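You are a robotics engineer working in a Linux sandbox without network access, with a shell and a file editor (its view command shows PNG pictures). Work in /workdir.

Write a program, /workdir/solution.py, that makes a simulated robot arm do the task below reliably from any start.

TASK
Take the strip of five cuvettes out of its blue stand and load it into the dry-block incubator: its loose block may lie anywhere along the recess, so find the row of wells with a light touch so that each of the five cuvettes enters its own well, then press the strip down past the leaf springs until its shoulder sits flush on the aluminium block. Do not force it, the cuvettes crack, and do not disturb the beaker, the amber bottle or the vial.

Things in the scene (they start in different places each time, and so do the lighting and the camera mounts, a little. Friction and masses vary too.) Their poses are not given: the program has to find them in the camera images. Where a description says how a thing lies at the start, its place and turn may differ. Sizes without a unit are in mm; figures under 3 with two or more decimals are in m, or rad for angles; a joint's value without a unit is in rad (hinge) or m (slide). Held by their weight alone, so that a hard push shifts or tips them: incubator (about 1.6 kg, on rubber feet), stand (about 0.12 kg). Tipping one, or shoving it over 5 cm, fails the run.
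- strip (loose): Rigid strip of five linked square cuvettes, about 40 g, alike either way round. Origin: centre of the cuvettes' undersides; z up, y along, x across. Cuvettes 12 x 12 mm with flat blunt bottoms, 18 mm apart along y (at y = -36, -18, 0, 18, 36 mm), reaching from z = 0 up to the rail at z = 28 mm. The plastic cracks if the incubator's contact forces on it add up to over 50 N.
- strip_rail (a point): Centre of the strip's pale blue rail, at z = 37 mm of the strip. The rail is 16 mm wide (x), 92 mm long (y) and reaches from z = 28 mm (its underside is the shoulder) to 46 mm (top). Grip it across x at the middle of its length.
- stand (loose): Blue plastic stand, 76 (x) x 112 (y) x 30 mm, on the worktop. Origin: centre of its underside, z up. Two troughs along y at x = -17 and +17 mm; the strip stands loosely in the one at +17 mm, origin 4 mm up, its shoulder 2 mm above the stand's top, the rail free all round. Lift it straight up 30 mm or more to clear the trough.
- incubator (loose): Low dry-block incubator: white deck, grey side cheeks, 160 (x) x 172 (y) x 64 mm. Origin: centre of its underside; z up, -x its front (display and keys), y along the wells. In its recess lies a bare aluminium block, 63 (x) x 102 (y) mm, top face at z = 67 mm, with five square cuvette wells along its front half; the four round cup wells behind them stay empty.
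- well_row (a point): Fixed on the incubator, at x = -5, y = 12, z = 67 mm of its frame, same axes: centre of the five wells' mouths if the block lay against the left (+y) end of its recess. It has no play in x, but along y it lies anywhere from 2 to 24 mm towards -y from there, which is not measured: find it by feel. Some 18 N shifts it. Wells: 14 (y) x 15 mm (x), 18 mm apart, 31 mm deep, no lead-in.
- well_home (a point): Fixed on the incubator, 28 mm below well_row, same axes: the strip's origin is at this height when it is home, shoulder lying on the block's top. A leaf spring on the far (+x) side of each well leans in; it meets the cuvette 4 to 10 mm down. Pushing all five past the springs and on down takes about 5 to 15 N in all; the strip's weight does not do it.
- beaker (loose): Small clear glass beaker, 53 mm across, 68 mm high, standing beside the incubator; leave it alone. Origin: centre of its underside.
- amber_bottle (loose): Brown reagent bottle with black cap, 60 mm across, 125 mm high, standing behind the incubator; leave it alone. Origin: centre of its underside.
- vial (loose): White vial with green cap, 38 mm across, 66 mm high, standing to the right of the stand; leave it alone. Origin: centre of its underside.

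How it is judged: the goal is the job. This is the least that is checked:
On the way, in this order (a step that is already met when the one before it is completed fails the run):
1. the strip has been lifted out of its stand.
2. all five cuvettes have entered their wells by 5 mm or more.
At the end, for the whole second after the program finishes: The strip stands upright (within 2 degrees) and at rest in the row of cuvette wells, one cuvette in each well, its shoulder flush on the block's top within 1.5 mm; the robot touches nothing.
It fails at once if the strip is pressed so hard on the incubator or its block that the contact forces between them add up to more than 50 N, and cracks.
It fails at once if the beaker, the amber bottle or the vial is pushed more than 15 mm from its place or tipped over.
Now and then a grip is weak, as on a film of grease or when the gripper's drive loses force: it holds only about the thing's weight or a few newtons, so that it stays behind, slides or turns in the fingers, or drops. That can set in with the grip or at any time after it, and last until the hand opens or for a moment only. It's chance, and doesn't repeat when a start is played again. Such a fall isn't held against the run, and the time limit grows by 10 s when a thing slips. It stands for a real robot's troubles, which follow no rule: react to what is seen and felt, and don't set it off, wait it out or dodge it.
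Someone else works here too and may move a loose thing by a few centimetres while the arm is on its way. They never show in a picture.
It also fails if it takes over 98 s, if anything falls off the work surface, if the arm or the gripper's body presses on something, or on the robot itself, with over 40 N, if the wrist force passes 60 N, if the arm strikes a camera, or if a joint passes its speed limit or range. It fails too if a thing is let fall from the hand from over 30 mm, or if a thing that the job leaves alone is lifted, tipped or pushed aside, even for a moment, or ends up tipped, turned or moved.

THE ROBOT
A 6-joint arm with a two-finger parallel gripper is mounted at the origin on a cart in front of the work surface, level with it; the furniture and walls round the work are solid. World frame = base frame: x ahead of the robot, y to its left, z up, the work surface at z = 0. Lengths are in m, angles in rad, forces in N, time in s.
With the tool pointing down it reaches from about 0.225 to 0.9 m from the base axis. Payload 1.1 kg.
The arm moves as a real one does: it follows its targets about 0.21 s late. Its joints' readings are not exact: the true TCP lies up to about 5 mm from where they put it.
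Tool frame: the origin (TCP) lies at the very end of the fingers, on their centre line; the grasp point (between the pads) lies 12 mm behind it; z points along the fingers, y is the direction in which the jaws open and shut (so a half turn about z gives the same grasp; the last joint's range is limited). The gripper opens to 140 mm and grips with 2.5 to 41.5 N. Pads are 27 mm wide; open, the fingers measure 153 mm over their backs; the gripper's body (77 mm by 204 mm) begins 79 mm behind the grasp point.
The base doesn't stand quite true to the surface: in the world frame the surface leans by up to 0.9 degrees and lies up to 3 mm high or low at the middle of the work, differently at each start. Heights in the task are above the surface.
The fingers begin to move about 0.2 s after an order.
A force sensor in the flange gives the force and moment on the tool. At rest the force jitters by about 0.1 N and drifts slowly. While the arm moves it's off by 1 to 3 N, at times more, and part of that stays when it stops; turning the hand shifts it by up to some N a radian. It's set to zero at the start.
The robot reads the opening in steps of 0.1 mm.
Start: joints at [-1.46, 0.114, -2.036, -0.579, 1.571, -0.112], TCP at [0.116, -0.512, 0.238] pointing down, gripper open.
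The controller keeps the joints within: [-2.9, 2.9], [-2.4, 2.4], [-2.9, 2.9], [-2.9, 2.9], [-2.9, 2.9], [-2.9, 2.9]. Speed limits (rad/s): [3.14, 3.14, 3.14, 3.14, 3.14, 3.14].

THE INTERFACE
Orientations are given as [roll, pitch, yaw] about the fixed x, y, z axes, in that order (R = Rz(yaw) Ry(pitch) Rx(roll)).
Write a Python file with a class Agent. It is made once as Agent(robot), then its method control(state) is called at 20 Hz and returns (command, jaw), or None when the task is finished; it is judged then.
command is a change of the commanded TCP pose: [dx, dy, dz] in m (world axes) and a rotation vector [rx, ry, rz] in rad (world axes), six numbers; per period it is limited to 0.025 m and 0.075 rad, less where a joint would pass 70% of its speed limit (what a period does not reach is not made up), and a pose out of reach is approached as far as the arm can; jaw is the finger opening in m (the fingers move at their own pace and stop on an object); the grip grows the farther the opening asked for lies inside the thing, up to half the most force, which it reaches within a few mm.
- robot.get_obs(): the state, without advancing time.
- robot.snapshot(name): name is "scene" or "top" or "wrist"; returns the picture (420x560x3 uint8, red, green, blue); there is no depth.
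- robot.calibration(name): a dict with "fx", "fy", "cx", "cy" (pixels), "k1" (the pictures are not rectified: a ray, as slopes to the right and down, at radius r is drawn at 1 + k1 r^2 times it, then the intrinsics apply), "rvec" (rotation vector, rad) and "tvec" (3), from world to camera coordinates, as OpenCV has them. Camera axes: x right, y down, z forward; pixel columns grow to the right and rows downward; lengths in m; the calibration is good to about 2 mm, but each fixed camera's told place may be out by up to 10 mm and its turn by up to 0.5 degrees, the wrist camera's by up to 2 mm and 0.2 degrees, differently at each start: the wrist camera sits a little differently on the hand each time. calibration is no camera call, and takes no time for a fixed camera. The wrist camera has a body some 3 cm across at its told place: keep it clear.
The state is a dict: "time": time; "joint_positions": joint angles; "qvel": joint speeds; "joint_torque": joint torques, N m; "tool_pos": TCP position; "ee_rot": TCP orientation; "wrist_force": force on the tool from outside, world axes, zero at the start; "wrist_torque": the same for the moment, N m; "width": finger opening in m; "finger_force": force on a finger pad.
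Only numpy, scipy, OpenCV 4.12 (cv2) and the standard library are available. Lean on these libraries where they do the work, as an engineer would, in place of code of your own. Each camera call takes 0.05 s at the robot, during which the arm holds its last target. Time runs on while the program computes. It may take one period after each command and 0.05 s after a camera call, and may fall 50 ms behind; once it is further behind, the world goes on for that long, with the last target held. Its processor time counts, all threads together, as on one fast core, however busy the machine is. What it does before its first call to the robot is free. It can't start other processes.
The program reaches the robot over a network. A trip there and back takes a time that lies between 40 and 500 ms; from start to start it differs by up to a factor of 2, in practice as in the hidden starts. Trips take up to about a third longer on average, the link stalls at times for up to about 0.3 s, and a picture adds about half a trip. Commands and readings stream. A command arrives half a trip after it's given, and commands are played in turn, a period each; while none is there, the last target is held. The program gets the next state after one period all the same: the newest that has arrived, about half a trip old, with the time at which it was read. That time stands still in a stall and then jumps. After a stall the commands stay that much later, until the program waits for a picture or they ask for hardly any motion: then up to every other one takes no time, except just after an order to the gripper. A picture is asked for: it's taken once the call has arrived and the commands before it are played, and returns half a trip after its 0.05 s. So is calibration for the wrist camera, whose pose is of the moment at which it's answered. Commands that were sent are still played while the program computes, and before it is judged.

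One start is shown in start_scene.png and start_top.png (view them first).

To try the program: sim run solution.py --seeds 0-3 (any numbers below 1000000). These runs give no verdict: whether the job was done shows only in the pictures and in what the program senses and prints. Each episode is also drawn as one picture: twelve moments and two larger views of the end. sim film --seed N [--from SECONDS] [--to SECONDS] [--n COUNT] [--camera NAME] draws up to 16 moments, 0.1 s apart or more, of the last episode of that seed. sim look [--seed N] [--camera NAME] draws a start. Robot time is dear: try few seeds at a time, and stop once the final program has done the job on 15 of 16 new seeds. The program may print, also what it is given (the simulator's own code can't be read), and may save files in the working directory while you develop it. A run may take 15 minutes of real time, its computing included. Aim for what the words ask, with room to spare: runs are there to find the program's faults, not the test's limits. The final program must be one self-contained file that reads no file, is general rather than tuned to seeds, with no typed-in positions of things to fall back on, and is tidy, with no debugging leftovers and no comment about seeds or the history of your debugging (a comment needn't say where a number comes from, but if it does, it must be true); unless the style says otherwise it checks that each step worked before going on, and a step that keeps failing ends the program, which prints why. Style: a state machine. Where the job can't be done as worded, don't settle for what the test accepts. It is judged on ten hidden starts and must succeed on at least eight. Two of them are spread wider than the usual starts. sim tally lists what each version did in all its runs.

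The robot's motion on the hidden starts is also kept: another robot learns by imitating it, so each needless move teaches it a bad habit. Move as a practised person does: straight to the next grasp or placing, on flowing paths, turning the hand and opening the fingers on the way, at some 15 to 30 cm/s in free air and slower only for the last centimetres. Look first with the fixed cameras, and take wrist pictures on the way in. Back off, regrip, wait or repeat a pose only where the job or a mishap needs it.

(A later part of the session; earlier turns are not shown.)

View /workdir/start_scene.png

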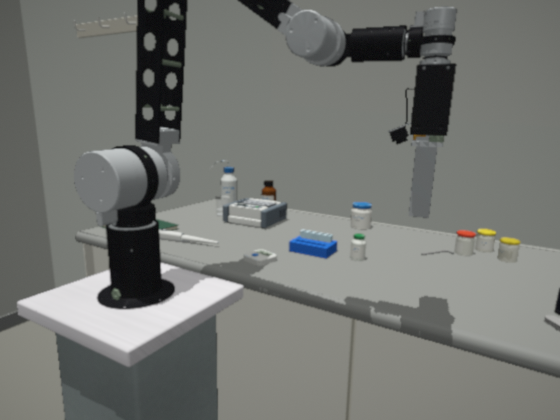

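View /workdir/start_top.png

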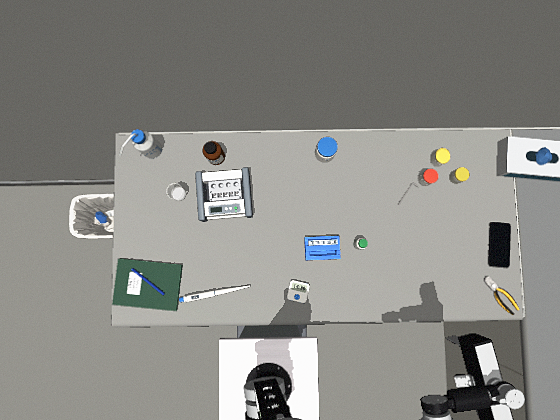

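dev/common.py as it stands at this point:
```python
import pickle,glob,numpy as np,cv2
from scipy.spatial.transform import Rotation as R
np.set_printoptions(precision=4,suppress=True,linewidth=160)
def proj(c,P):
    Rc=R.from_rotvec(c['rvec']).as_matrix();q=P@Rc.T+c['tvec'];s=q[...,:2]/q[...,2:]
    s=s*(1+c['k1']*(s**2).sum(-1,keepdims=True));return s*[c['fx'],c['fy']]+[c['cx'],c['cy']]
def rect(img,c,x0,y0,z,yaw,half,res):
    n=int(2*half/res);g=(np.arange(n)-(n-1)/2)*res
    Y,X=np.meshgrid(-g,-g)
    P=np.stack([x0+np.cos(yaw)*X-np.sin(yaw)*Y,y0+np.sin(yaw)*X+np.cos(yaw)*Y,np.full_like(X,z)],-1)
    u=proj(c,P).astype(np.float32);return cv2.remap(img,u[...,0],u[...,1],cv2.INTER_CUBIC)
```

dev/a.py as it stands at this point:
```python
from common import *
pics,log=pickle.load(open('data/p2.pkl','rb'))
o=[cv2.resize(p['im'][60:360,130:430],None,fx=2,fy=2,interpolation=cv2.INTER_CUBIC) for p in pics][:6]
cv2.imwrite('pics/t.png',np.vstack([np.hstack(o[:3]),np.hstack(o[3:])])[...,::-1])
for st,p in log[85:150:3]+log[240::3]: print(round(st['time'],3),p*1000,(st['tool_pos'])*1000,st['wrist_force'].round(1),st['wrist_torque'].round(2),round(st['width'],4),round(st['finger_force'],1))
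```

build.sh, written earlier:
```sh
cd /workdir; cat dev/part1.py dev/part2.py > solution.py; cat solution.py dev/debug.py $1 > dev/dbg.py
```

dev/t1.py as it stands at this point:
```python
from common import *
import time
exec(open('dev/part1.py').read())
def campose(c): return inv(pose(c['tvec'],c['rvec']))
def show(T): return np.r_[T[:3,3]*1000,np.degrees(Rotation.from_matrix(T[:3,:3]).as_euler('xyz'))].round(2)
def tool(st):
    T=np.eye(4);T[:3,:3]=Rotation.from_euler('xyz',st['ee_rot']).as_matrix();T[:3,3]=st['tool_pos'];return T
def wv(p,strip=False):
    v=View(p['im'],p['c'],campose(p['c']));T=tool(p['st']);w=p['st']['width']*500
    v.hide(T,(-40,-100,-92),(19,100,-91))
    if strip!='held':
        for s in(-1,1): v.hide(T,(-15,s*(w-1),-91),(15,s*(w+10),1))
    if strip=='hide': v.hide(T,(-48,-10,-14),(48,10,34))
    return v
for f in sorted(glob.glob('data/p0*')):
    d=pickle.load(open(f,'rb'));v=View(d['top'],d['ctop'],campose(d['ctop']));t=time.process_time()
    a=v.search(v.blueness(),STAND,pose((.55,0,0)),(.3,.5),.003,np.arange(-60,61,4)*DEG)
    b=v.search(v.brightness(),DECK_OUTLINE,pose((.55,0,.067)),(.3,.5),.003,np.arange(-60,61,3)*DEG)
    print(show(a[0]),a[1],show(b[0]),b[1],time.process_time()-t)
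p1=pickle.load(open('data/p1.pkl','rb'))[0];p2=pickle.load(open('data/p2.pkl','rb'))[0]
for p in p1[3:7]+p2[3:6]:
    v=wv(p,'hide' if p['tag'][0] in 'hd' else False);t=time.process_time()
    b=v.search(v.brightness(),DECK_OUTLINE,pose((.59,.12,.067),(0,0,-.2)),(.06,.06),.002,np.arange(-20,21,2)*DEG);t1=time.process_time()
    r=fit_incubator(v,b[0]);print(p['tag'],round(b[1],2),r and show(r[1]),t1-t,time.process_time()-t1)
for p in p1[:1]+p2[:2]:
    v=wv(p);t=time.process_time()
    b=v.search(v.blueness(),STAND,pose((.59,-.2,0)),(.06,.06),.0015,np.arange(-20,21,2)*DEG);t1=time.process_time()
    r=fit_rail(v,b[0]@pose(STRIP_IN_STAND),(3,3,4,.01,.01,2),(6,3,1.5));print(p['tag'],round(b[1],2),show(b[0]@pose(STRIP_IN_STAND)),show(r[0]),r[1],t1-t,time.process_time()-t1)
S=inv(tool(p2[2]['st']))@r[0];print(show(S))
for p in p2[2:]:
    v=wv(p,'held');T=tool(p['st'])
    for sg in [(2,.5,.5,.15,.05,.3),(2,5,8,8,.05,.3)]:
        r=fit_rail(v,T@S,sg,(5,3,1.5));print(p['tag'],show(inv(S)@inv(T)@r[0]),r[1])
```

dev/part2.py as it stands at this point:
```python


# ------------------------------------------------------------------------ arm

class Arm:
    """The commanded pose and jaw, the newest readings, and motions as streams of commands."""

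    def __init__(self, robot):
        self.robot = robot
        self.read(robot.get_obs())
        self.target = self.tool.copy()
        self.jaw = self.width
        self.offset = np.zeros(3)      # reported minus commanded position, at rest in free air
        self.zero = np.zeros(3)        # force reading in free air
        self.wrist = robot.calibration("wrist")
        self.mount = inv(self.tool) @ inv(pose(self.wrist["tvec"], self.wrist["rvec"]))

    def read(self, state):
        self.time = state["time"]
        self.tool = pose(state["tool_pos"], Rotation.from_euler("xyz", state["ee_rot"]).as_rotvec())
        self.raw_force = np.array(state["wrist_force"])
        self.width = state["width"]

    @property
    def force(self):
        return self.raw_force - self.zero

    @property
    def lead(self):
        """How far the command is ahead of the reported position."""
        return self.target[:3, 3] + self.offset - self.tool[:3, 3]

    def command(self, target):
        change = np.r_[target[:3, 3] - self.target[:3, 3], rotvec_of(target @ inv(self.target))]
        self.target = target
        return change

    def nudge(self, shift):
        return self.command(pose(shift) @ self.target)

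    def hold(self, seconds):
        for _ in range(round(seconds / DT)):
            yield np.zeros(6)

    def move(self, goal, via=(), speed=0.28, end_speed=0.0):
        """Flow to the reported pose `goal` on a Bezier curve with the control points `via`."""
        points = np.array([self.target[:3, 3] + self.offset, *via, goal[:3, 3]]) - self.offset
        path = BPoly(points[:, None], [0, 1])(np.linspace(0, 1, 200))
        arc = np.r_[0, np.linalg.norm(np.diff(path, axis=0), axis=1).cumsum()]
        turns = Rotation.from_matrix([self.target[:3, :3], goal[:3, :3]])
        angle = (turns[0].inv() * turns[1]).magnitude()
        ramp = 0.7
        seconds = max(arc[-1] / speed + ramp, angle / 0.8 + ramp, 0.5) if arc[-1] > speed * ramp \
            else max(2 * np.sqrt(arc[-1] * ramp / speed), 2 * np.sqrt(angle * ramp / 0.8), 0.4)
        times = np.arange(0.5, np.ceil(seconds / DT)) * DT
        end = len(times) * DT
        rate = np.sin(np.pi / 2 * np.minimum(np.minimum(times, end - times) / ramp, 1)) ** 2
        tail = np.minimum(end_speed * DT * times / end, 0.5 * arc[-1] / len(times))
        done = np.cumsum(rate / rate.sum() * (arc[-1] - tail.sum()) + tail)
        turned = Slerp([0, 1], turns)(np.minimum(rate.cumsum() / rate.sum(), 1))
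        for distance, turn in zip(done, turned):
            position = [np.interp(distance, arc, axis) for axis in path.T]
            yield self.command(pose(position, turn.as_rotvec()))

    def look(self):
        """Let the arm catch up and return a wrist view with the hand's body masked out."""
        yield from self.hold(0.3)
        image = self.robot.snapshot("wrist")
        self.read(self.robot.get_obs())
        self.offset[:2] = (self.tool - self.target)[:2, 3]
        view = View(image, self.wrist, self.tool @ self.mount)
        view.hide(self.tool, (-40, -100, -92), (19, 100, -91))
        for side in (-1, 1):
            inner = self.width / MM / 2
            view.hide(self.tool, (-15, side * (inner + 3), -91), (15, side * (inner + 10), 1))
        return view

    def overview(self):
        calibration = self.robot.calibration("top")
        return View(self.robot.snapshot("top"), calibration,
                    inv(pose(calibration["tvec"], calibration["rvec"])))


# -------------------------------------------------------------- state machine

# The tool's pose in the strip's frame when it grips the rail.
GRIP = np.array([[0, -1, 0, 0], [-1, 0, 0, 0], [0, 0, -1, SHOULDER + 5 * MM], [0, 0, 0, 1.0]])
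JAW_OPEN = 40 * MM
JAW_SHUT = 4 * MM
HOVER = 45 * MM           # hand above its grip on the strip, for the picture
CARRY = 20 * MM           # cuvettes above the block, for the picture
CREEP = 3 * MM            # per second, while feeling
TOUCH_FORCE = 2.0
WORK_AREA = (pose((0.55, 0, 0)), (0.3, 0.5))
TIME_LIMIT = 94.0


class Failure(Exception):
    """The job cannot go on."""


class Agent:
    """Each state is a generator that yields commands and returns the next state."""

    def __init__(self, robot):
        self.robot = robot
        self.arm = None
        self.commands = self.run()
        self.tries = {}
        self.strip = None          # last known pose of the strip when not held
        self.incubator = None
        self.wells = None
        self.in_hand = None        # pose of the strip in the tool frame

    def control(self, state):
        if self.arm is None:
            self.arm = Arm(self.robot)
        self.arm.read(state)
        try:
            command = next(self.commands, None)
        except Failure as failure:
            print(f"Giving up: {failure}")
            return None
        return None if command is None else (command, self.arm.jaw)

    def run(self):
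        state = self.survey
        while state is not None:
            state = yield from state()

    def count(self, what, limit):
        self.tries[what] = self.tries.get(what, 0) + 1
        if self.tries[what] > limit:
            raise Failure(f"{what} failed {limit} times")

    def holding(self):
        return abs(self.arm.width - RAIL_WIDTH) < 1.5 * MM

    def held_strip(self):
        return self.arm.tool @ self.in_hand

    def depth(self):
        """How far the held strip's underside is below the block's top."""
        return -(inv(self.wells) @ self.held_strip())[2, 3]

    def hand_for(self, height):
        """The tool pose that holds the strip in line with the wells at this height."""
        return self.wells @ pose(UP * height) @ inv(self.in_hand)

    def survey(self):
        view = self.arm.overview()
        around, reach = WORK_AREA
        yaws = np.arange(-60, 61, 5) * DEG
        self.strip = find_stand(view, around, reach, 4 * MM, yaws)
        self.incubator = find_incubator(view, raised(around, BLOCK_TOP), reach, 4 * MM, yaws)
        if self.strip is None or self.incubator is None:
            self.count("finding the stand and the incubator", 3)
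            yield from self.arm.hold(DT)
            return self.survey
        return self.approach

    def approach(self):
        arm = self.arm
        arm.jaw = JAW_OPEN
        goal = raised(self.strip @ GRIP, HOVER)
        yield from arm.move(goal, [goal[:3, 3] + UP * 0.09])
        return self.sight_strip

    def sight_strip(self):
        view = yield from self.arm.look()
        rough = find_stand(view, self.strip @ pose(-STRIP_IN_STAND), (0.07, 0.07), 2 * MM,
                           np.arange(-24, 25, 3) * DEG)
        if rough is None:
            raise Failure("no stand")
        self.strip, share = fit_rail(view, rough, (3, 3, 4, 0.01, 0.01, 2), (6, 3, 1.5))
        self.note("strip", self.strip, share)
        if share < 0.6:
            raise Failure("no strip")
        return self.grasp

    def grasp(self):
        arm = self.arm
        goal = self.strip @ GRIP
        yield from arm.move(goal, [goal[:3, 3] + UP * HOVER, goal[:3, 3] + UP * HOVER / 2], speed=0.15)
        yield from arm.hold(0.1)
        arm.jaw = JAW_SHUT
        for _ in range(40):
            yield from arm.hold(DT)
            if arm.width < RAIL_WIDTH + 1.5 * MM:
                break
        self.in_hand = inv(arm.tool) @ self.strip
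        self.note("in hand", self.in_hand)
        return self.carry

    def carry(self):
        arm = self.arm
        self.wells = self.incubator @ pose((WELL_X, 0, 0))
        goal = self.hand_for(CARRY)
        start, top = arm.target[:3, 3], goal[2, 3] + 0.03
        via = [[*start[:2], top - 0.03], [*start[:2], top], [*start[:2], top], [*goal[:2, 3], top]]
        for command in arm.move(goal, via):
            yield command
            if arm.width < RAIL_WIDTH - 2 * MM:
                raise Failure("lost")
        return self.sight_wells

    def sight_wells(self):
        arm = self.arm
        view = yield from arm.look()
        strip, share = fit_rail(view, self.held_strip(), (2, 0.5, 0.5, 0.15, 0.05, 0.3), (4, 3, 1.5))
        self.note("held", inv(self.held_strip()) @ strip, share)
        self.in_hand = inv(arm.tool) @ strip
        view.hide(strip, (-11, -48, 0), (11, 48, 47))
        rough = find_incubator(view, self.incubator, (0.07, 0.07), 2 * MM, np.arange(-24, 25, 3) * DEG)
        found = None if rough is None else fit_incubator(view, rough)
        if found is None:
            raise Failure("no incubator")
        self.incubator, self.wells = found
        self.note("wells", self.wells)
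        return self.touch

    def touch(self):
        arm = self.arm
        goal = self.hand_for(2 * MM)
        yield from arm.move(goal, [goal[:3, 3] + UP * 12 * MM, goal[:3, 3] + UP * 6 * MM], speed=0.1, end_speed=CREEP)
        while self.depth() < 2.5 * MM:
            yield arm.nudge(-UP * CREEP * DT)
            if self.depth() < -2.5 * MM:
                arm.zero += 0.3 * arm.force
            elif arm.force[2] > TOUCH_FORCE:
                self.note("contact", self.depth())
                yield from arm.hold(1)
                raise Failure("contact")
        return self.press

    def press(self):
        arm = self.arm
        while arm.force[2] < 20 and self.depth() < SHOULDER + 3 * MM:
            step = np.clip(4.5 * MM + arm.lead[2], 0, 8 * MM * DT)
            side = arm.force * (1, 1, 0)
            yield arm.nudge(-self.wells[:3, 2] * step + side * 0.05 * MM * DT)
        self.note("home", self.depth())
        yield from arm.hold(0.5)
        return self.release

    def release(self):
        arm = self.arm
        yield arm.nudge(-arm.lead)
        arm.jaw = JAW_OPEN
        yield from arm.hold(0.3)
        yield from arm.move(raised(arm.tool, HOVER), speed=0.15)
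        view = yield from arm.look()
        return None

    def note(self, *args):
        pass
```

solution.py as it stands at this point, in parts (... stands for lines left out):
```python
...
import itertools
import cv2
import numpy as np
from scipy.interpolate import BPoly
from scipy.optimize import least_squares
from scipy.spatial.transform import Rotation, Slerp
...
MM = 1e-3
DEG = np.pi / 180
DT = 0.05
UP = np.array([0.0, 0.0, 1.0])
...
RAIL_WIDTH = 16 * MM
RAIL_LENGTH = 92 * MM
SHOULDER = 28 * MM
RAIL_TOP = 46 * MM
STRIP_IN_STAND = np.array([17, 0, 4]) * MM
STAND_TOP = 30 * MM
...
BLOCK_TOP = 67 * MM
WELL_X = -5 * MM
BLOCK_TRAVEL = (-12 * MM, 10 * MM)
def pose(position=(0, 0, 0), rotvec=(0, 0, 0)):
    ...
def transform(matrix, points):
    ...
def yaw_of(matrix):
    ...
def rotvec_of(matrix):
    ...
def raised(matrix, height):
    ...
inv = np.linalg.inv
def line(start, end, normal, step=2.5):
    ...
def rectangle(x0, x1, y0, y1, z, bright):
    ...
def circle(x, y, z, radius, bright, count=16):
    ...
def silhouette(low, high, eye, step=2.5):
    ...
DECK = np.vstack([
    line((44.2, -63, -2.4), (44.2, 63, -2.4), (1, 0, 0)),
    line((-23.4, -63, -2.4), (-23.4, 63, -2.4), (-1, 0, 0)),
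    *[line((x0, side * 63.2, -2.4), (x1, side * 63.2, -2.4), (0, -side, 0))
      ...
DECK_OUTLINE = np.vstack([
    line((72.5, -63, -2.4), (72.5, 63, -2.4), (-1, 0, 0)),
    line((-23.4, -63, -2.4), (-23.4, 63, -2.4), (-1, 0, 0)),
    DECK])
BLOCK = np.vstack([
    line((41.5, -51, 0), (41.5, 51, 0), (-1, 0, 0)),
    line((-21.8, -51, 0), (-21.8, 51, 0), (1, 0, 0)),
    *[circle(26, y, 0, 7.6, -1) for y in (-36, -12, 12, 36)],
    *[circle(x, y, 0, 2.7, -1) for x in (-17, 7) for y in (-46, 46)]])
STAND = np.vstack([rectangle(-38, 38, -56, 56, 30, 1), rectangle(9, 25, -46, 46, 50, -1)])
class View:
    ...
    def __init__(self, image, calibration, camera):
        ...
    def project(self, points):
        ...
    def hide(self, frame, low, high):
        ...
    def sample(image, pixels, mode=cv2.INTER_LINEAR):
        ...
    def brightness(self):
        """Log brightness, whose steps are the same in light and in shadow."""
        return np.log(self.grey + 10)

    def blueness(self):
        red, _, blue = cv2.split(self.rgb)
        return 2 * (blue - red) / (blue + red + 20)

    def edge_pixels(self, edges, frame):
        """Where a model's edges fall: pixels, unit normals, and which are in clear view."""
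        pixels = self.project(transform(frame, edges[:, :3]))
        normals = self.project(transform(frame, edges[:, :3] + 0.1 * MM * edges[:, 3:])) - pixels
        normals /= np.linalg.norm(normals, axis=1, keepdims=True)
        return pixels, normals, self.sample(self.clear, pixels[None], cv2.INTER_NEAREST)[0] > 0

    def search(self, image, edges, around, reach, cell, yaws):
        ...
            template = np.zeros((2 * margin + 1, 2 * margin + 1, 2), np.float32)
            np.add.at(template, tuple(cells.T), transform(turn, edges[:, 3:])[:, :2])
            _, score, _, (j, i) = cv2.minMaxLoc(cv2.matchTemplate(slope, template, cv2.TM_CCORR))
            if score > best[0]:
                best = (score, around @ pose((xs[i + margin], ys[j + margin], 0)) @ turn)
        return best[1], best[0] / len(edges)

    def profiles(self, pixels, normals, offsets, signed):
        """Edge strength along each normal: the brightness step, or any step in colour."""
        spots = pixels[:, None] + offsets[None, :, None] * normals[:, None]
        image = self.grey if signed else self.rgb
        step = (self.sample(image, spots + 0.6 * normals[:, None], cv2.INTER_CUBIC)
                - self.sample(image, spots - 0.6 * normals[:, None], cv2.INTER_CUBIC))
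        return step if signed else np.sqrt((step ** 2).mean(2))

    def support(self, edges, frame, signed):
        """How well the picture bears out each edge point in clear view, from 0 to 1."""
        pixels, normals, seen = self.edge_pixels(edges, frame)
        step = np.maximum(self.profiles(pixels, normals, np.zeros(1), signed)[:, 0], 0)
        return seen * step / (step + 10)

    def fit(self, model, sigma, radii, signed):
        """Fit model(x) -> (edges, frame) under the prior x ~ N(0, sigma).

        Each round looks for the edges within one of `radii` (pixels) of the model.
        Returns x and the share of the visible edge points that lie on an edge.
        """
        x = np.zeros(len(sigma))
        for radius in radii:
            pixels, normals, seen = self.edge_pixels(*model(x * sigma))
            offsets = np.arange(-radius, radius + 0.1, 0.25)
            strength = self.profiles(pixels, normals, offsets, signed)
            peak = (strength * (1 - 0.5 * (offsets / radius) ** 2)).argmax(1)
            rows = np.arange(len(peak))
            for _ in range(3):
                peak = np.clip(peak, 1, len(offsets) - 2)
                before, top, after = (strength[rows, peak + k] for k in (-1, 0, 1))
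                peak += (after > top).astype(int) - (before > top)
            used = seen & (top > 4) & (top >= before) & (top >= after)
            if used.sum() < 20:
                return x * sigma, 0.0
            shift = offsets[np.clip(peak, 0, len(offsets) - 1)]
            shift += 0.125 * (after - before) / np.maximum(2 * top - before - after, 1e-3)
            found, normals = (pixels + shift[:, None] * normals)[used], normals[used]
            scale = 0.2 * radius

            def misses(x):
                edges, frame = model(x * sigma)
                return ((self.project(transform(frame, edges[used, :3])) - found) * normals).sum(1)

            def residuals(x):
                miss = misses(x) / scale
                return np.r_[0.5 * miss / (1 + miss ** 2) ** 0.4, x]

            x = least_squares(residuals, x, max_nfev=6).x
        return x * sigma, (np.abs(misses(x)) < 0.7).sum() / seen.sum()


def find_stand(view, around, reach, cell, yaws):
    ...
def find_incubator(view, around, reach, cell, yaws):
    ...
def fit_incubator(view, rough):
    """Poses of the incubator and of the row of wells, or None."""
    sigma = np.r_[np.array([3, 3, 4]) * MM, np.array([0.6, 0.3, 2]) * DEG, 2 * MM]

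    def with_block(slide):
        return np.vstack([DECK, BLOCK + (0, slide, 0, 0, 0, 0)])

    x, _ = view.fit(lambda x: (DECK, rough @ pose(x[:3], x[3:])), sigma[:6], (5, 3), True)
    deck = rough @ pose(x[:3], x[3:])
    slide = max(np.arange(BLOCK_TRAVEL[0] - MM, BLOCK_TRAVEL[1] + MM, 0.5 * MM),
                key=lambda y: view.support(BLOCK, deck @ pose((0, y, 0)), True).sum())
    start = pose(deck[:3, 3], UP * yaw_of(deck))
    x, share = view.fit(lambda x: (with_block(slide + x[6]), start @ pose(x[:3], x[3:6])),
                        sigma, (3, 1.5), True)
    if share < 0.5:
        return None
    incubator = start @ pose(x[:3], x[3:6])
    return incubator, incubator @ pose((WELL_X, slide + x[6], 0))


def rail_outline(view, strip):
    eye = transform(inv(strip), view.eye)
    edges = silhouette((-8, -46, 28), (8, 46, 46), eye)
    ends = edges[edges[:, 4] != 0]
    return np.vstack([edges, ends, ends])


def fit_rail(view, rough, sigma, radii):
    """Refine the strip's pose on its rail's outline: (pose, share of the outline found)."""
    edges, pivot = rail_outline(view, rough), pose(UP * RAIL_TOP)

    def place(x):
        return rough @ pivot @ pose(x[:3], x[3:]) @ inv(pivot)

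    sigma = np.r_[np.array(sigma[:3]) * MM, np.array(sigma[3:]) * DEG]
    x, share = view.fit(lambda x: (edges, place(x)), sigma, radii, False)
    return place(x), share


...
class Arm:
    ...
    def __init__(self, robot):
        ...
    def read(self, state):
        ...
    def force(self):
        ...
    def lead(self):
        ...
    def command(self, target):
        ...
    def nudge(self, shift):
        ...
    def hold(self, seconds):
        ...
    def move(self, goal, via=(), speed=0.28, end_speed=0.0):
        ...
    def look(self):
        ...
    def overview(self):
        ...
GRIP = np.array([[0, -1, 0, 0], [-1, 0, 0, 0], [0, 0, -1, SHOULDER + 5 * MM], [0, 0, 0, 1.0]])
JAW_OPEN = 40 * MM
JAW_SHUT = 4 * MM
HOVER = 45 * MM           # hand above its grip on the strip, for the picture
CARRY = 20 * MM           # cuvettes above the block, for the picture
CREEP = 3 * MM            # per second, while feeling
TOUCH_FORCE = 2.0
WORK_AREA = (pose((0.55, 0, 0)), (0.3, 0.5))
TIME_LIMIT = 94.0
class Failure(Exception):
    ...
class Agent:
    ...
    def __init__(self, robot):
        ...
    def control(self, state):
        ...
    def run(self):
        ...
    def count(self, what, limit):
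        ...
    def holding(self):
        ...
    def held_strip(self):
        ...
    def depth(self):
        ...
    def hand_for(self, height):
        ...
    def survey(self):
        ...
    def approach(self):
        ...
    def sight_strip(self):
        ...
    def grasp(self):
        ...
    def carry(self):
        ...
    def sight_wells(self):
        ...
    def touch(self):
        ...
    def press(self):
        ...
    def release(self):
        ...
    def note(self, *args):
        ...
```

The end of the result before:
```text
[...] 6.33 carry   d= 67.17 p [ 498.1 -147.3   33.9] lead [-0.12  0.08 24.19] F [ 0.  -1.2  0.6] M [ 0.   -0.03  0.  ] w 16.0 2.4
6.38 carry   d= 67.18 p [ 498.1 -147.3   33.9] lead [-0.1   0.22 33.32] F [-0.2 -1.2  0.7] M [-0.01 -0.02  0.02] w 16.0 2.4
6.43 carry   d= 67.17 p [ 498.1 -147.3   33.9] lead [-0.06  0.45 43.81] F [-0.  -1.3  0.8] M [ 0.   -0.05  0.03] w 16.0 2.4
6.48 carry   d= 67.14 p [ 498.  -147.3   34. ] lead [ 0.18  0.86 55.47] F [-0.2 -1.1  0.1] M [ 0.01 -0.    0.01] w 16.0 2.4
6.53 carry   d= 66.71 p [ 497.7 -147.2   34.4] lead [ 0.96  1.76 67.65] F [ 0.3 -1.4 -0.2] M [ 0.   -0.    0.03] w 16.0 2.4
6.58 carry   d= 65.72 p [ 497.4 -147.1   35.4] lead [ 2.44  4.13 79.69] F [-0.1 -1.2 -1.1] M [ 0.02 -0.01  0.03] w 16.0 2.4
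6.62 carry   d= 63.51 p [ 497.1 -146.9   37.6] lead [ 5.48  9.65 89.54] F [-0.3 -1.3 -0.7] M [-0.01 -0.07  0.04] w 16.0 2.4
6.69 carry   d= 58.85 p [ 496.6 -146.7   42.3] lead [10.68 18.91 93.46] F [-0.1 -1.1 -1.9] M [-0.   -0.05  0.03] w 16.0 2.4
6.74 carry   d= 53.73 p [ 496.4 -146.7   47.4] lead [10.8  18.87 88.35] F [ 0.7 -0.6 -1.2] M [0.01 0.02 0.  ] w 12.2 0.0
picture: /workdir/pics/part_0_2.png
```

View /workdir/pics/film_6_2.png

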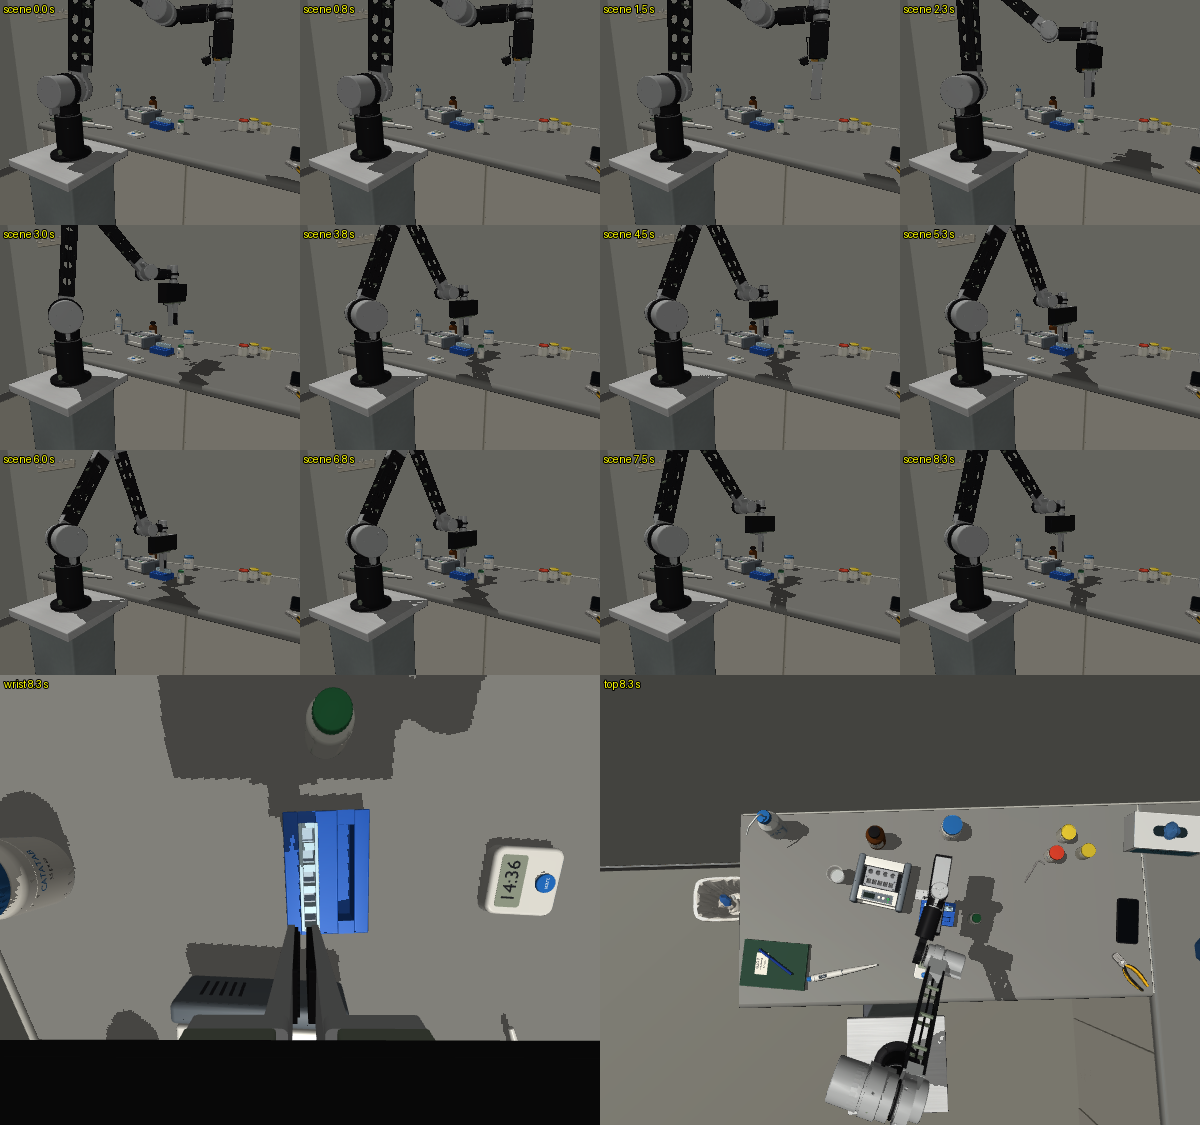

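```bash
cd /workdir; cat > dev/a.py <<'E'
from common import *
d=pickle.load(open('data/r_39234.pkl','rb'));p2=pickle.load(open('data/p2.pkl','rb'))[0]
o=[cv2.resize(p['im'][130:350,230:330],None,fx=4,fy=4,interpolation=cv2.INTER_CUBIC) for p in d['pics'][1:]+p2[4:5]]
cv2.imwrite('pics/t.png',np.hstack(o)[...,::-1])
E
python3 dev/a.py
```

View /workdir/pics/t.png

View /workdir/pics/film_6_1.png

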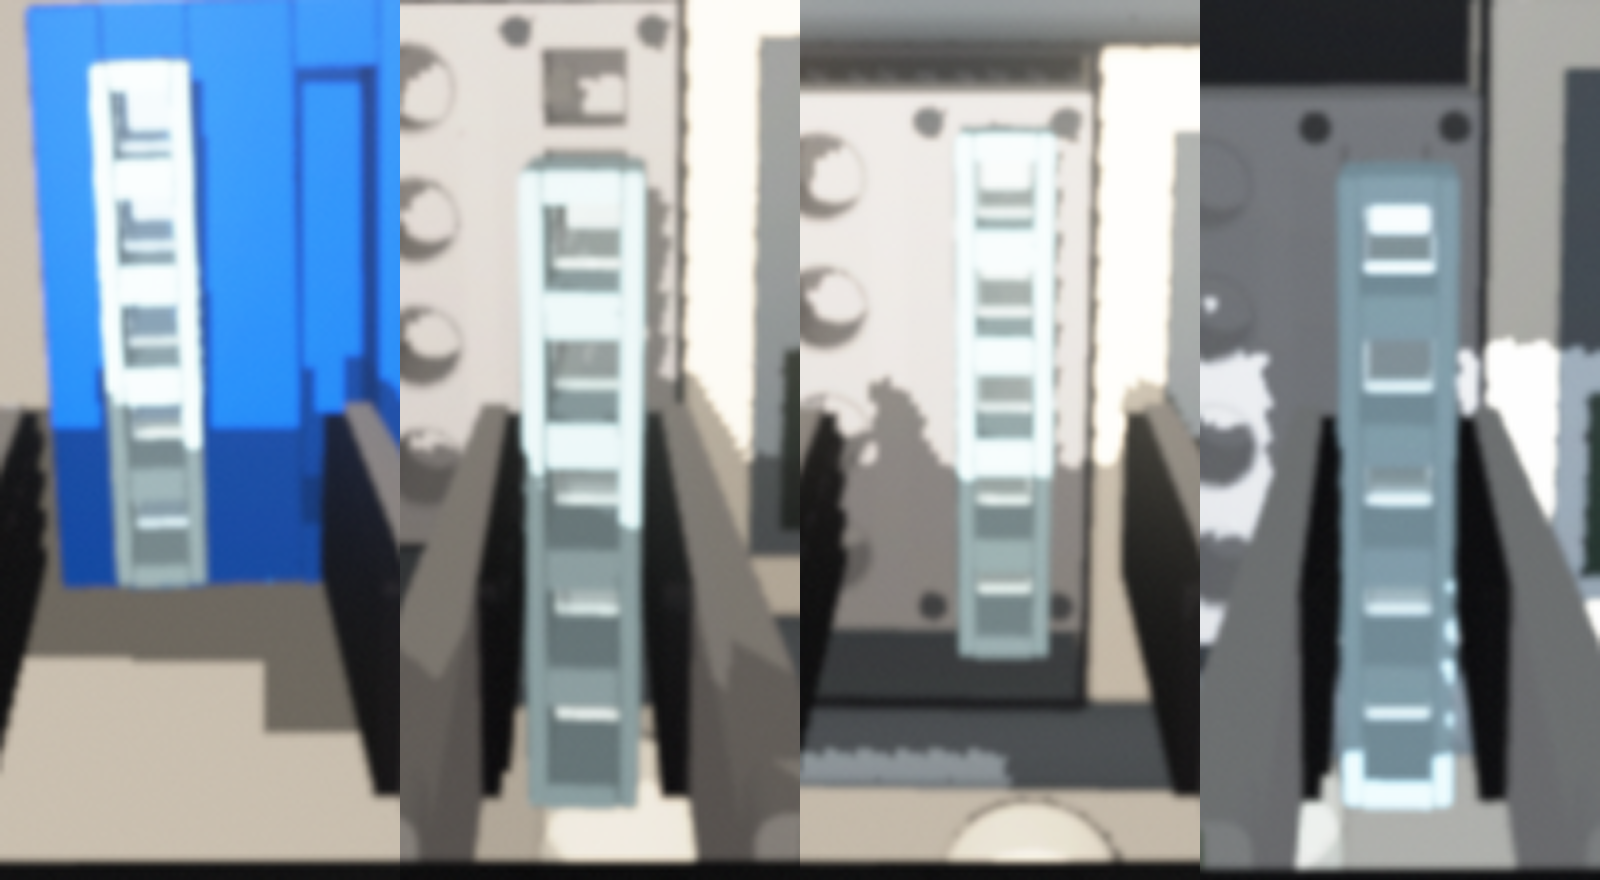

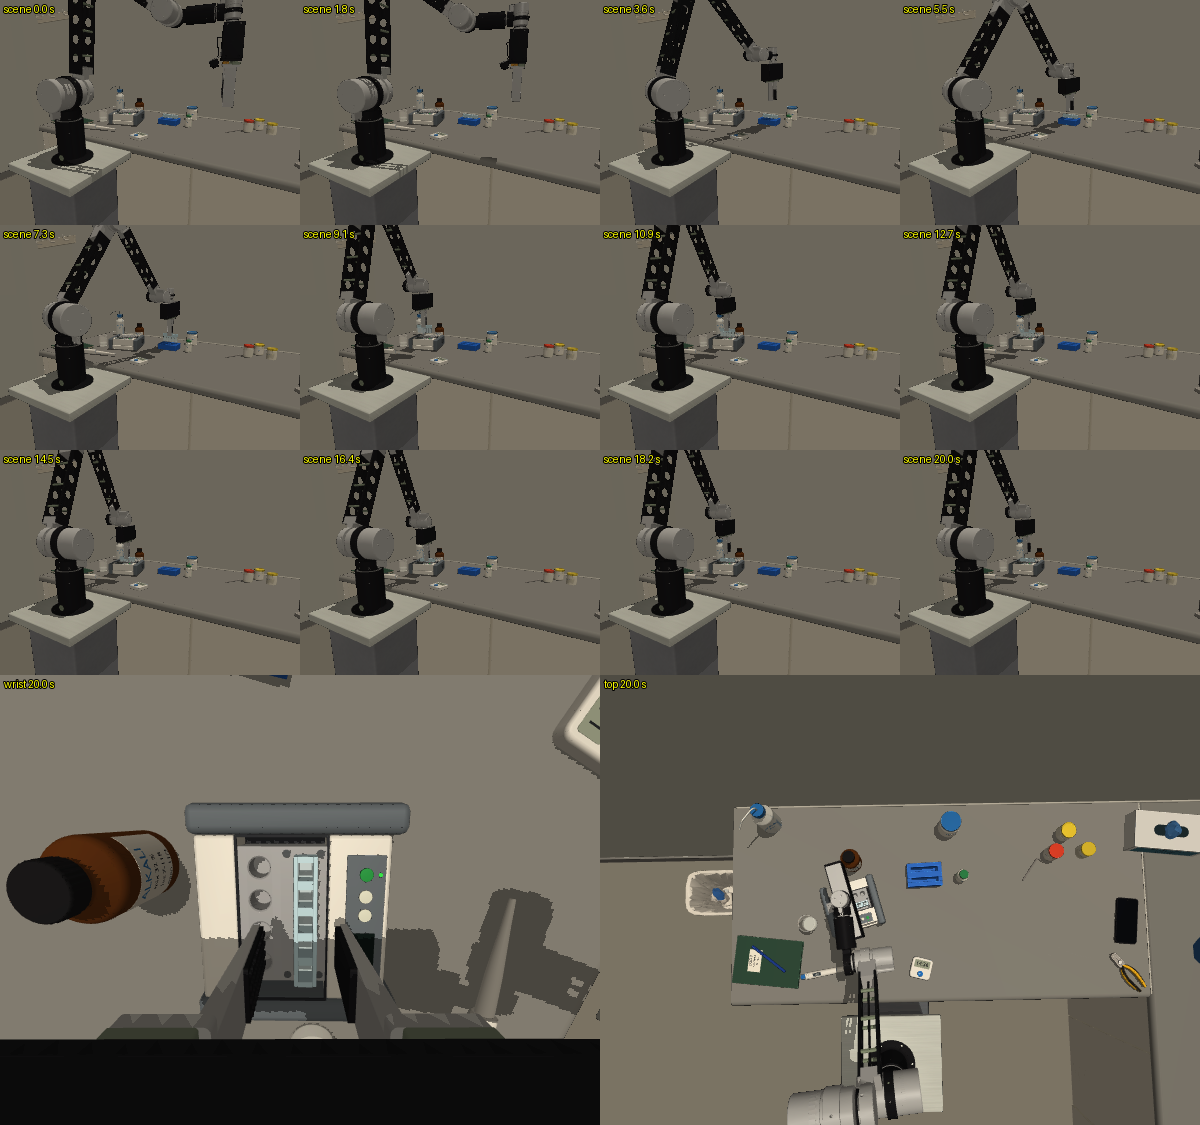

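```bash
cd /workdir; python3 - <<'E'
s=open('dev/part1.py').read()
s=s.replace('''    def edge_pixels(''','''    def tealness(self):
        """The rail's tint, which shows against the greys of the bench and the incubator."""
        red, green, _ = cv2.split(self.rgb)
        return 4 * (green - red)

    def edge_pixels(''')
s=s.replace('''def profiles(self, pixels, normals, offsets, signed):
        """Edge strength along each normal: the brightness step, or any step in colour."""''','''def profiles(self, image, pixels, normals, offsets):
        """Edge strength along each normal: the signed step, or in a colour image its size."""''')
s=s.replace("        image = self.grey if signed else self.rgb\n","")
s=s.replace("step if signed else","step if image.ndim == 2 else")
s=s.replace("def support(self, edges, frame, signed)","def support(self, image, edges, frame)").replace("self.profiles(pixels, normals, np.zeros(1), signed)","self.profiles(image, pixels, normals, np.zeros(1))")
s=s.replace("def fit(self, model, sigma, radii, signed)","def fit(self, image, model, sigma, radii)").replace("self.profiles(pixels, normals, offsets, signed)","self.profiles(image, pixels, normals, offsets)")
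s=s.replace("view.fit(lambda x: (DECK, rough @ pose(x[:3], x[3:])), sigma[:6], (5, 3), True)","view.fit(view.grey, lambda x: (DECK, rough @ pose(x[:3], x[3:])), sigma[:6], (5, 3))")
s=s.replace("view.support(BLOCK, deck @ pose((0, y, 0)), True)","view.support(view.grey, BLOCK, deck @ pose((0, y, 0)))")
s=s.replace('''view.fit(lambda x: (with_block(slide + x[6]), start @ pose(x[:3], x[3:6])),
                        sigma, (3, 1.5), True)''','''view.fit(view.grey, lambda x: (with_block(slide + x[6]), start @ pose(x[:3], x[3:6])),
                        sigma, (3, 1.5))''')
s=s.replace("def fit_rail(view, rough,","def fit_rail(view, image, rough,").replace("view.fit(lambda x: (edges, place(x)), sigma, radii, False)","view.fit(image, lambda x: (edges, place(x)), sigma, radii)")
open('dev/part1.py','w').write(s)
E
cat > dev/lib.py <<'E'
from common import *
import time,sys
exec(open('solution.py').read())
def campose(c): return inv(pose(c['tvec'],c['rvec']))
def show(T): return np.r_[T[:3,3]*1000,np.degrees(Rotation.from_matrix(T[:3,:3]).as_euler('xyz'))].round(2)
def tool(st):
    T=np.eye(4);T[:3,:3]=Rotation.from_euler('xyz',st['ee_rot']).as_matrix();T[:3,3]=st['tool_pos'];return T
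def wv(p,d):
    T=tool(p['st']);v=View(p['im'],d['wrist'],T@d['mount']);w=p['st']['width']*500
    v.hide(T,(-40,-100,-92),(19,100,-91))
    for s in(-1,1): v.hide(T,(-15,s*(w+3),-91),(15,s*(w+10),1))
    return v,T
def draw(v,im,edges,frame,box=(130,350,230,330),k=4):
    o=cv2.resize(im[box[0]:box[1],box[2]:box[3]],None,fx=k,fy=k,interpolation=cv2.INTER_CUBIC)
    if frame is not None:
      for a in v.project(transform(frame,edges[:,:3])): cv2.circle(o,tuple(np.round((a-[box[2],box[0]]+.5)*k-.5).astype(int)),1,(255,0,0),-1)
    return o
E
sh dev/build.sh
cat > dev/t2.py <<'E'
from lib import *
d=pickle.load(open('data/r_39234.pkl','rb'));p2=pickle.load(open('data/p2.pkl','rb'))[0]
S0=np.eye(4);S0[:3,:3]=Rotation.from_euler('xyz',[-179.87,0,-90.05],degrees=True).as_matrix();S0[:3,3]=np.array([-.41,1.23,34.88])*MM
o=[]
for p,S in [(d['pics'][2],d['pics'][2]['in_hand'])]+[(p,S0) for p in p2[3:]]:
    v,T=wv(p,d)
    for sg in [(2,.5,.5,.15,.05,.3),(2,5,8,8,.05,.3)]:
        r=fit_rail(v,v.tealness(),T@S,sg,(5,3,1.5));print(show(inv(S)@inv(T)@r[0]),r[1])
    t=np.clip(v.tealness()+100,0,255).astype(np.uint8)
    o.append(draw(v,np.dstack([t]*3),rail_outline(v,r[0]),r[0]))
cv2.imwrite('pics/t.png',np.hstack(o)[...,::-1])
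E
python3 dev/t2.py
```

View /workdir/pics/t.png

```text
[ 1.82 -0.37  0.27 -0.03 -0.   -0.1 ] 0.7763157894736842
[ 1.88 -1.25 -2.8  -2.05 -0.   -0.05] 0.8076923076923077
[ 0.9  -0.09 -0.13  0.02  0.    0.09] 0.9342105263157895
[ 0.91  2.8   1.7   5.56  0.   -0.02] 0.9473684210526315
[ 0.96 -0.05 -0.09  0.01 -0.   -0.01] 0.9078947368421053
[ 0.94  1.7   1.38  3.49 -0.    0.01] 0.881578947368421
[ 0.95 -0.    0.01  0.01  0.    0.06] 0.9210526315789473
[ 0.93  0.97  0.83  2.08 -0.    0.04] 0.9473684210526315
```

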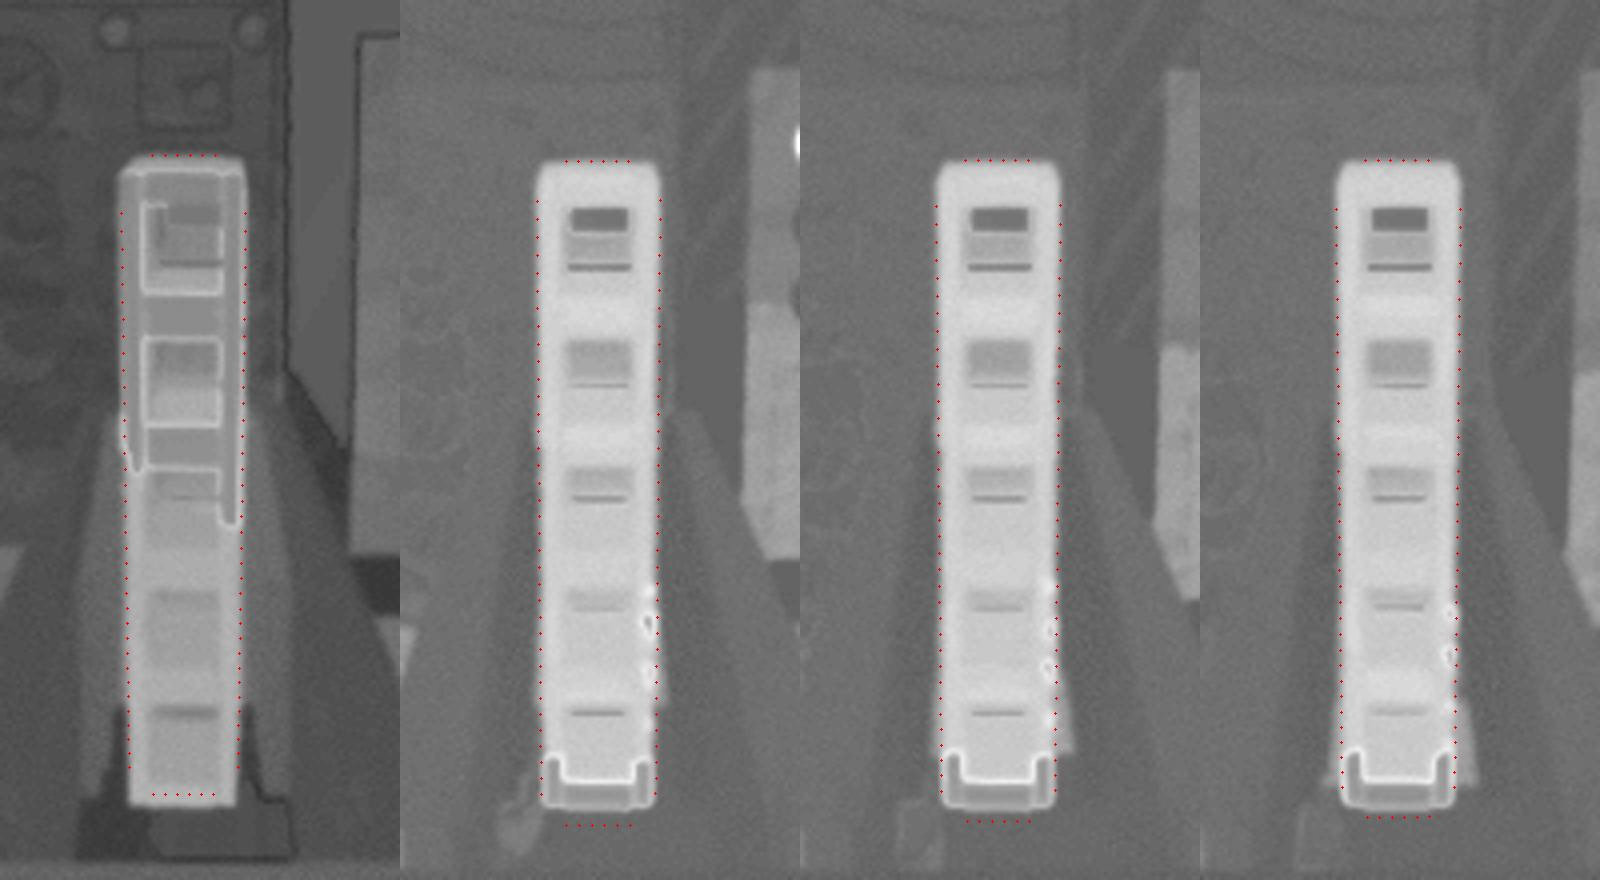

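```bash
cd /workdir; sed -i 's/v.hide(T,(-40,-100,-92),(19,100,-91))/v.hide(T,(-40,-100,-92),(8,100,-91))/; s/for s in(-1,1): v.hide(T,(-15,s\*(w+3),-91),(15,s\*(w+10),1))/for s in(-1,1): v.hide(T,(-15,s*(w+3),-91),(15,s*(w+10),1));v.hide(T,(-15,s*(w+3),-92),(16,s*100,-91))/' dev/lib.py; python3 dev/t2.py
python3 - <<'E'
s=open('dev/part2.py').read()
s=s.replace('''        view.hide(self.tool, (-40, -100, -92), (19, 100, -91))
        for side in (-1, 1):
            inner = self.width / MM / 2
            view.hide(self.tool, (-15, side * (inner + 3), -91), (15, side * (inner + 10), 1))
''','''        view.hide(self.tool, (-40, -100, -92), (8, 100, -91))
        for side in (-1, 1):
            inner = side * (self.width / MM / 2 + 3)
            view.hide(self.tool, (-15, inner, -91), (15, inner + side * 7, 1))
            view.hide(self.tool, (-15, inner, -92), (16, side * 100, -91))
''')
s=s.replace('''        self.width = state["width"]
''','''        self.width = state["width"]
        self.squeeze = state["finger_force"]
''')
a=s.index("    def sight_strip")
s=s[:a]+'''    def sight_strip(self):
        view = yield from self.arm.look()
        rough = find_stand(view, self.strip @ pose(-STRIP_IN_STAND), (0.07, 0.07), 2 * MM,
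                           np.arange(-24, 25, 3) * DEG)
        if rough is None:
            raise Failure("no stand")
        strip, share = fit_rail(view, view.rgb, rough, (3, 3, 4, 0.01, 0.01, 2), (6, 3, 1.5))
        self.note("strip", strip, share, (strip - self.strip)[:3, 3] / MM)
        if share < 0.6:
            raise Failure("no strip")
        self.strip = strip
        return self.grasp

    def grasp(self):
        arm = self.arm
        goal = self.strip @ GRIP
        yield from arm.move(goal, [goal[:3, 3] + UP * HOVER, goal[:3, 3] + UP * HOVER / 2], speed=0.15)
        yield from arm.hold(0.1)
        return self.close

    def close(self):
        arm = self.arm
        arm.jaw = JAW_SHUT
        yield from arm.until(lambda: arm.squeeze > FIRM or arm.width < RAIL_WIDTH - 2 * MM, 1.6)
        if not self.holding():
            raise Failure("missed")
        if arm.squeeze < FIRM:
            self.count("gripping firmly", 4)
            arm.jaw = JAW_OPEN
            yield from arm.until(lambda: arm.width > RAIL_WIDTH + 6 * MM, 2)
            return self.close
        self.in_hand = inv(arm.tool) @ self.strip
        self.note("in hand", self.in_hand)
        return self.carry

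    def carry(self):
        arm = self.arm
        self.wells = self.incubator @ pose((WELL_X, 0, 0))
        goal = self.hand_for(CARRY)
        start, top = arm.target[:3, 3], goal[2, 3] + 0.03
        via = [[*start[:2], top - 0.03], [*start[:2], top], [*start[:2], top], [*goal[:2, 3], top]]
        for command in arm.move(goal, via):
            yield command
            if not self.holding():
                return self.lost
        return self.sight_wells

    def lost(self):
        arm = self.arm
        self.strip = self.held_strip()
        self.note("lost at", self.strip)
        arm.jaw = 0.1
        goal = arm.tool.copy()
        goal[2, 3] = 0.16
        yield from arm.move(goal)
        view = yield from arm.look()
        arm.overview()
        raise Failure("lost")

    def sight_wells(self):
        arm = self.arm
        view = yield from arm.look()
        if not self.holding():
            return self.lost
        strip, share = fit_rail(view, view.tealness(), self.held_strip(), (2, 0.5, 0.5, 0.15, 0.05, 0.3), (5, 3, 1.5))
        self.note("held", inv(self.held_strip()) @ strip, share)
        self.in_hand = inv(arm.tool) @ strip
        view.hide(strip, (-11, -48, 0), (11, 48, 47))
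        rough = find_incubator(view, self.incubator, (0.07, 0.07), 2 * MM, np.arange(-24, 25, 3) * DEG)
        found = None if rough is None else fit_incubator(view, rough)
        if found is None:
            raise Failure("no incubator")
        self.note("wells", found[1], (found[0] - self.incubator)[:3, 3] / MM)
        self.incubator, self.wells = found
        return self.lower

    def lower(self):
        goal = self.hand_for(2.5 * MM)
        via = [goal[:3, 3] + UP * 12 * MM, goal[:3, 3] + UP * 6 * MM]
        yield from self.arm.move(goal, via, speed=0.1, end_speed=CREEP)
        return self.touch

    def touch(self):
        arm = self.arm
        while self.depth() < ENTERED:
            aside = (self.hand_for(-self.depth()) - arm.tool)[:3, 3] * (self.depth() > -4 * MM)
            yield arm.nudge(-self.wells[:3, 2] * CREEP * DT + 0.04 * aside)
            if self.depth() < -3 * MM:
                arm.zero += 0.3 * arm.force
            elif arm.force[2] > TOUCH_FORCE:
                self.note("contact", self.depth())
                return self.feel
        return self.press

    def feel(self):
        yield self.arm.nudge(-self.arm.lead)
        raise Failure("contact")

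    def press(self):
        arm = self.arm
        drag = 0.0
        allowed = PRESS_LEAD
        while self.depth() < SHOULDER + 3 * MM:
            depth, force = self.depth(), arm.force
            if depth < SHOULDER - 3.5 * MM:
                drag += 0.15 * (force[2] - drag)
            elif force[2] > drag + SEAT_FORCE:
                break
            if depth - arm.lead[2] > SHOULDER - 2 * MM:
                allowed = (drag + SEAT_FORCE) / STIFFNESS + MM if allowed == PRESS_LEAD else allowed + 0.3 * MM * DT
                step = np.clip(allowed + arm.lead[2], 0, CREEP * DT)
            else:
                step = np.clip(PRESS_LEAD + arm.lead[2], 0, 8 * MM * DT)
            yield arm.nudge(-self.wells[:3, 2] * step + force * (1, 1, 0) * 0.05 * MM * DT)
        self.note("home", self.depth(), drag)
        return self.release

    def release(self):
        arm = self.arm
        arm.jaw = JAW_OPEN
        yield arm.nudge(-arm.lead * UP)
        yield from arm.hold(0.2)
        yield from arm.move(raised(arm.tool, HOVER), speed=0.15)
        view = yield from arm.look()
        return None

    def note(self, *args):
        pass
'''
s=s.replace('''    def move(self''','''    def until(self, condition, seconds):
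        for command in self.hold(seconds):
            if condition():
                return
            yield command

    def move(self''')
s=s.replace("TOUCH_FORCE = 2.0\n","TOUCH_FORCE = 2.0\nFIRM = 12.0\nENTERED = 2.5 * MM\nPRESS_LEAD = 4 * MM\nSEAT_FORCE = 7.0\nSTIFFNESS = 9 / MM\n")
open('dev/part2.py','w').write(s)
E
cat > dev/walls.py <<'E'
_A=Agent
class Agent(_A):
    def press(s):
        a=s.arm
        yield a.nudge(-a.lead*UP); yield from a.hold(.8)
        home=a.target.copy(); out=[]
        for ax,sg in [(0,1),(0,-1),(1,1),(1,-1)]:
            d=s.wells[:3,ax]*sg; f0=a.force@d; tr=[]
            while a.force@d-f0>-2.5 and len(tr)<70:
                yield a.nudge(d*1.5*MM*DT); tr.append(((inv(s.wells)@s.held_strip())[ax,3]/MM,a.force@d-f0))
            tr=np.array(tr); out.append(tr[np.nonzero(tr[:,1]>-1)[0][-1],0])
            yield a.command(home); yield from a.hold(.8)
        print('    walls',np.array(out),'centre',(out[0]+out[1])/2,(out[2]+out[3])/2,'depth',s.depth())
        return (yield from super().press())
E
sh dev/build.sh dev/walls.py; sim run dev/dbg.py --seeds 2-5
```

```text
[ 1.8  -0.35 -0.29 -0.06 -0.   -0.12] 0.8240740740740741
[ 1.96 -2.02  1.23 -2.55  0.    0.02] 0.9716981132075472
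[ 0.88 -0.04  0.21  0.04  0.    0.14] 0.9074074074074074
[ 0.92  0.65 -0.31  1.2  -0.    0.05] 0.9074074074074074
[0.97 0.08 0.11 0.03 0.   0.01] 0.9259259259259259
[ 0.94  0.49 -0.15  0.87 -0.    0.02] 0.9090909090909091
[ 0.93  0.23 -0.07  0.02  0.    0.08] 0.8703703703703703
[ 0.92  0.36 -0.01  0.71 -0.    0.09] 0.9047619047619048
seed 2: ran (30.39 s, 0.36 s of it while the program computed)
  peaks (forces smoothed over 0.04 s; joint_speed as a share of its limit): {'wrist_N': 12.92, 'joint_speed': 0.25}
  printed:
    0.00 approach
    3.53 sight_strip
        strip [ 497.96 -147.54    0.12   -0.     -0.     -9.19] 0.9352 [-8.78 -0.58 -3.88]
    4.24 grasp
    5.36 close
        in hand [   0.11    0.19   34.1  -179.87   -0.03  -90.  ]
    6.01 carry
    7.80 sight_wells
        held [ 0.17  0.01  0.13  0.02 -0.   -0.15] 0.6481
        wells [578.73  36.94  64.18   0.79   0.1  -14.12] [-10.84  -1.94  -2.85]
    8.52 lower
    9.45 touch
    11.86 press
        walls [ 1.44 -1.59  0.88  0.92] centre -0.07142463755732686 0.8972576736149401 depth 0.0018484189705083656
        home 0.0268 1.8225
    27.06 release
    tag 72035
seed 3: ran (9.74 s, 0.28 s of it while the program computed)
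  peaks (forces smoothed over 0.04 s; joint_speed as a share of its limit): {'wrist_N': 1.15, 'joint_speed': 0.18}
  printed:
    0.00 approach
    3.66 sight_strip
        strip [ 599.27 -189.36    0.87   -0.      0.      9.71] 0.8056 [-3.47  7.69 -3.13]
    4.34 grasp
    5.43 close
        in hand [   0.1     0.21   33.49 -179.93   -0.02  -90.  ]
    6.04 carry
        lost at [ 597.48 -188.62   12.78    0.15    0.24    9.46]
    6.75 lost
    Giving up: lost
    tag 93915
seed 4: ran (32.47 s, 0.4 s of it while the program computed)
  peaks (forces smoothed over 0.04 s; joint_speed as a share of its limit): {'wrist_N': 12.36, 'joint_speed': 0.27}
  printed:
    0.00 approach
    3.42 sight_strip
        strip [ 499.01 -170.73    2.84    0.      0.     14.89] 0.9722 [ 8.59 -3.13 -1.16]
    4.28 grasp
    5.42 close
        in hand [  -0.12    0.11   34.05 -179.85   -0.    -90.  ]
    6.03 carry
    8.38 sight_wells
        held [ 0.38 -0.09 -0.08 -0.04  0.    0.17] 0.6667
        wells [586.67 184.71  64.83   0.19   0.3  -14.35] [ 5.07 -6.25 -2.2 ]
    9.05 lower
    9.93 touch
    12.28 press
        walls [ 2.1  -0.93  1.98 -0.16] centre 0.5853653385708979 0.9120049581051726 depth 0.0015490057806826496
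        home 0.0288 1.6045
    29.18 release
    tag 20363
seed 5: ran (29.8 s, 0.42 s of it while the program computed)
  peaks (forces smoothed over 0.04 s; joint_speed as a share of its limit): {'wrist_N': 13.31, 'joint_speed': 0.27}
  printed:
    0.00 approach
    3.58 sight_strip
        strip [ 542.09 -139.57   -0.71   -0.      0.    -18.35] 0.7222 [ 0.11 -1.76 -4.71]
    4.19 grasp
    5.34 close
        in hand [   0.22    0.08   33.49 -179.95   -0.03  -90.  ]
    5.88 carry
    7.73 sight_wells
        held [-0.26 -0.58 -0.38 -0.07 -0.   -0.08] 0.8426
        wells [617.76  46.32  63.67   0.52   0.29  -7.38] [-1.92 -3.82 -3.26]
    8.37 lower
    9.35 touch
    11.50 press
        walls [ 1.2  -1.79  1.02  0.47] centre -0.29381599906946887 0.7463949331957959 depth 0.0024636661748290017
        home 0.0273 1.4171
    26.60 release
    tag 91319
seed 2 drawn, picture: /workdir/pics/film_10_2.png
seed 3 drawn, picture: /workdir/pics/film_10_3.png
seed 4 drawn, picture: /workdir/pics/film_10_4.png
seed 5 drawn, picture: /workdir/pics/film_10_5.png
4 run
```

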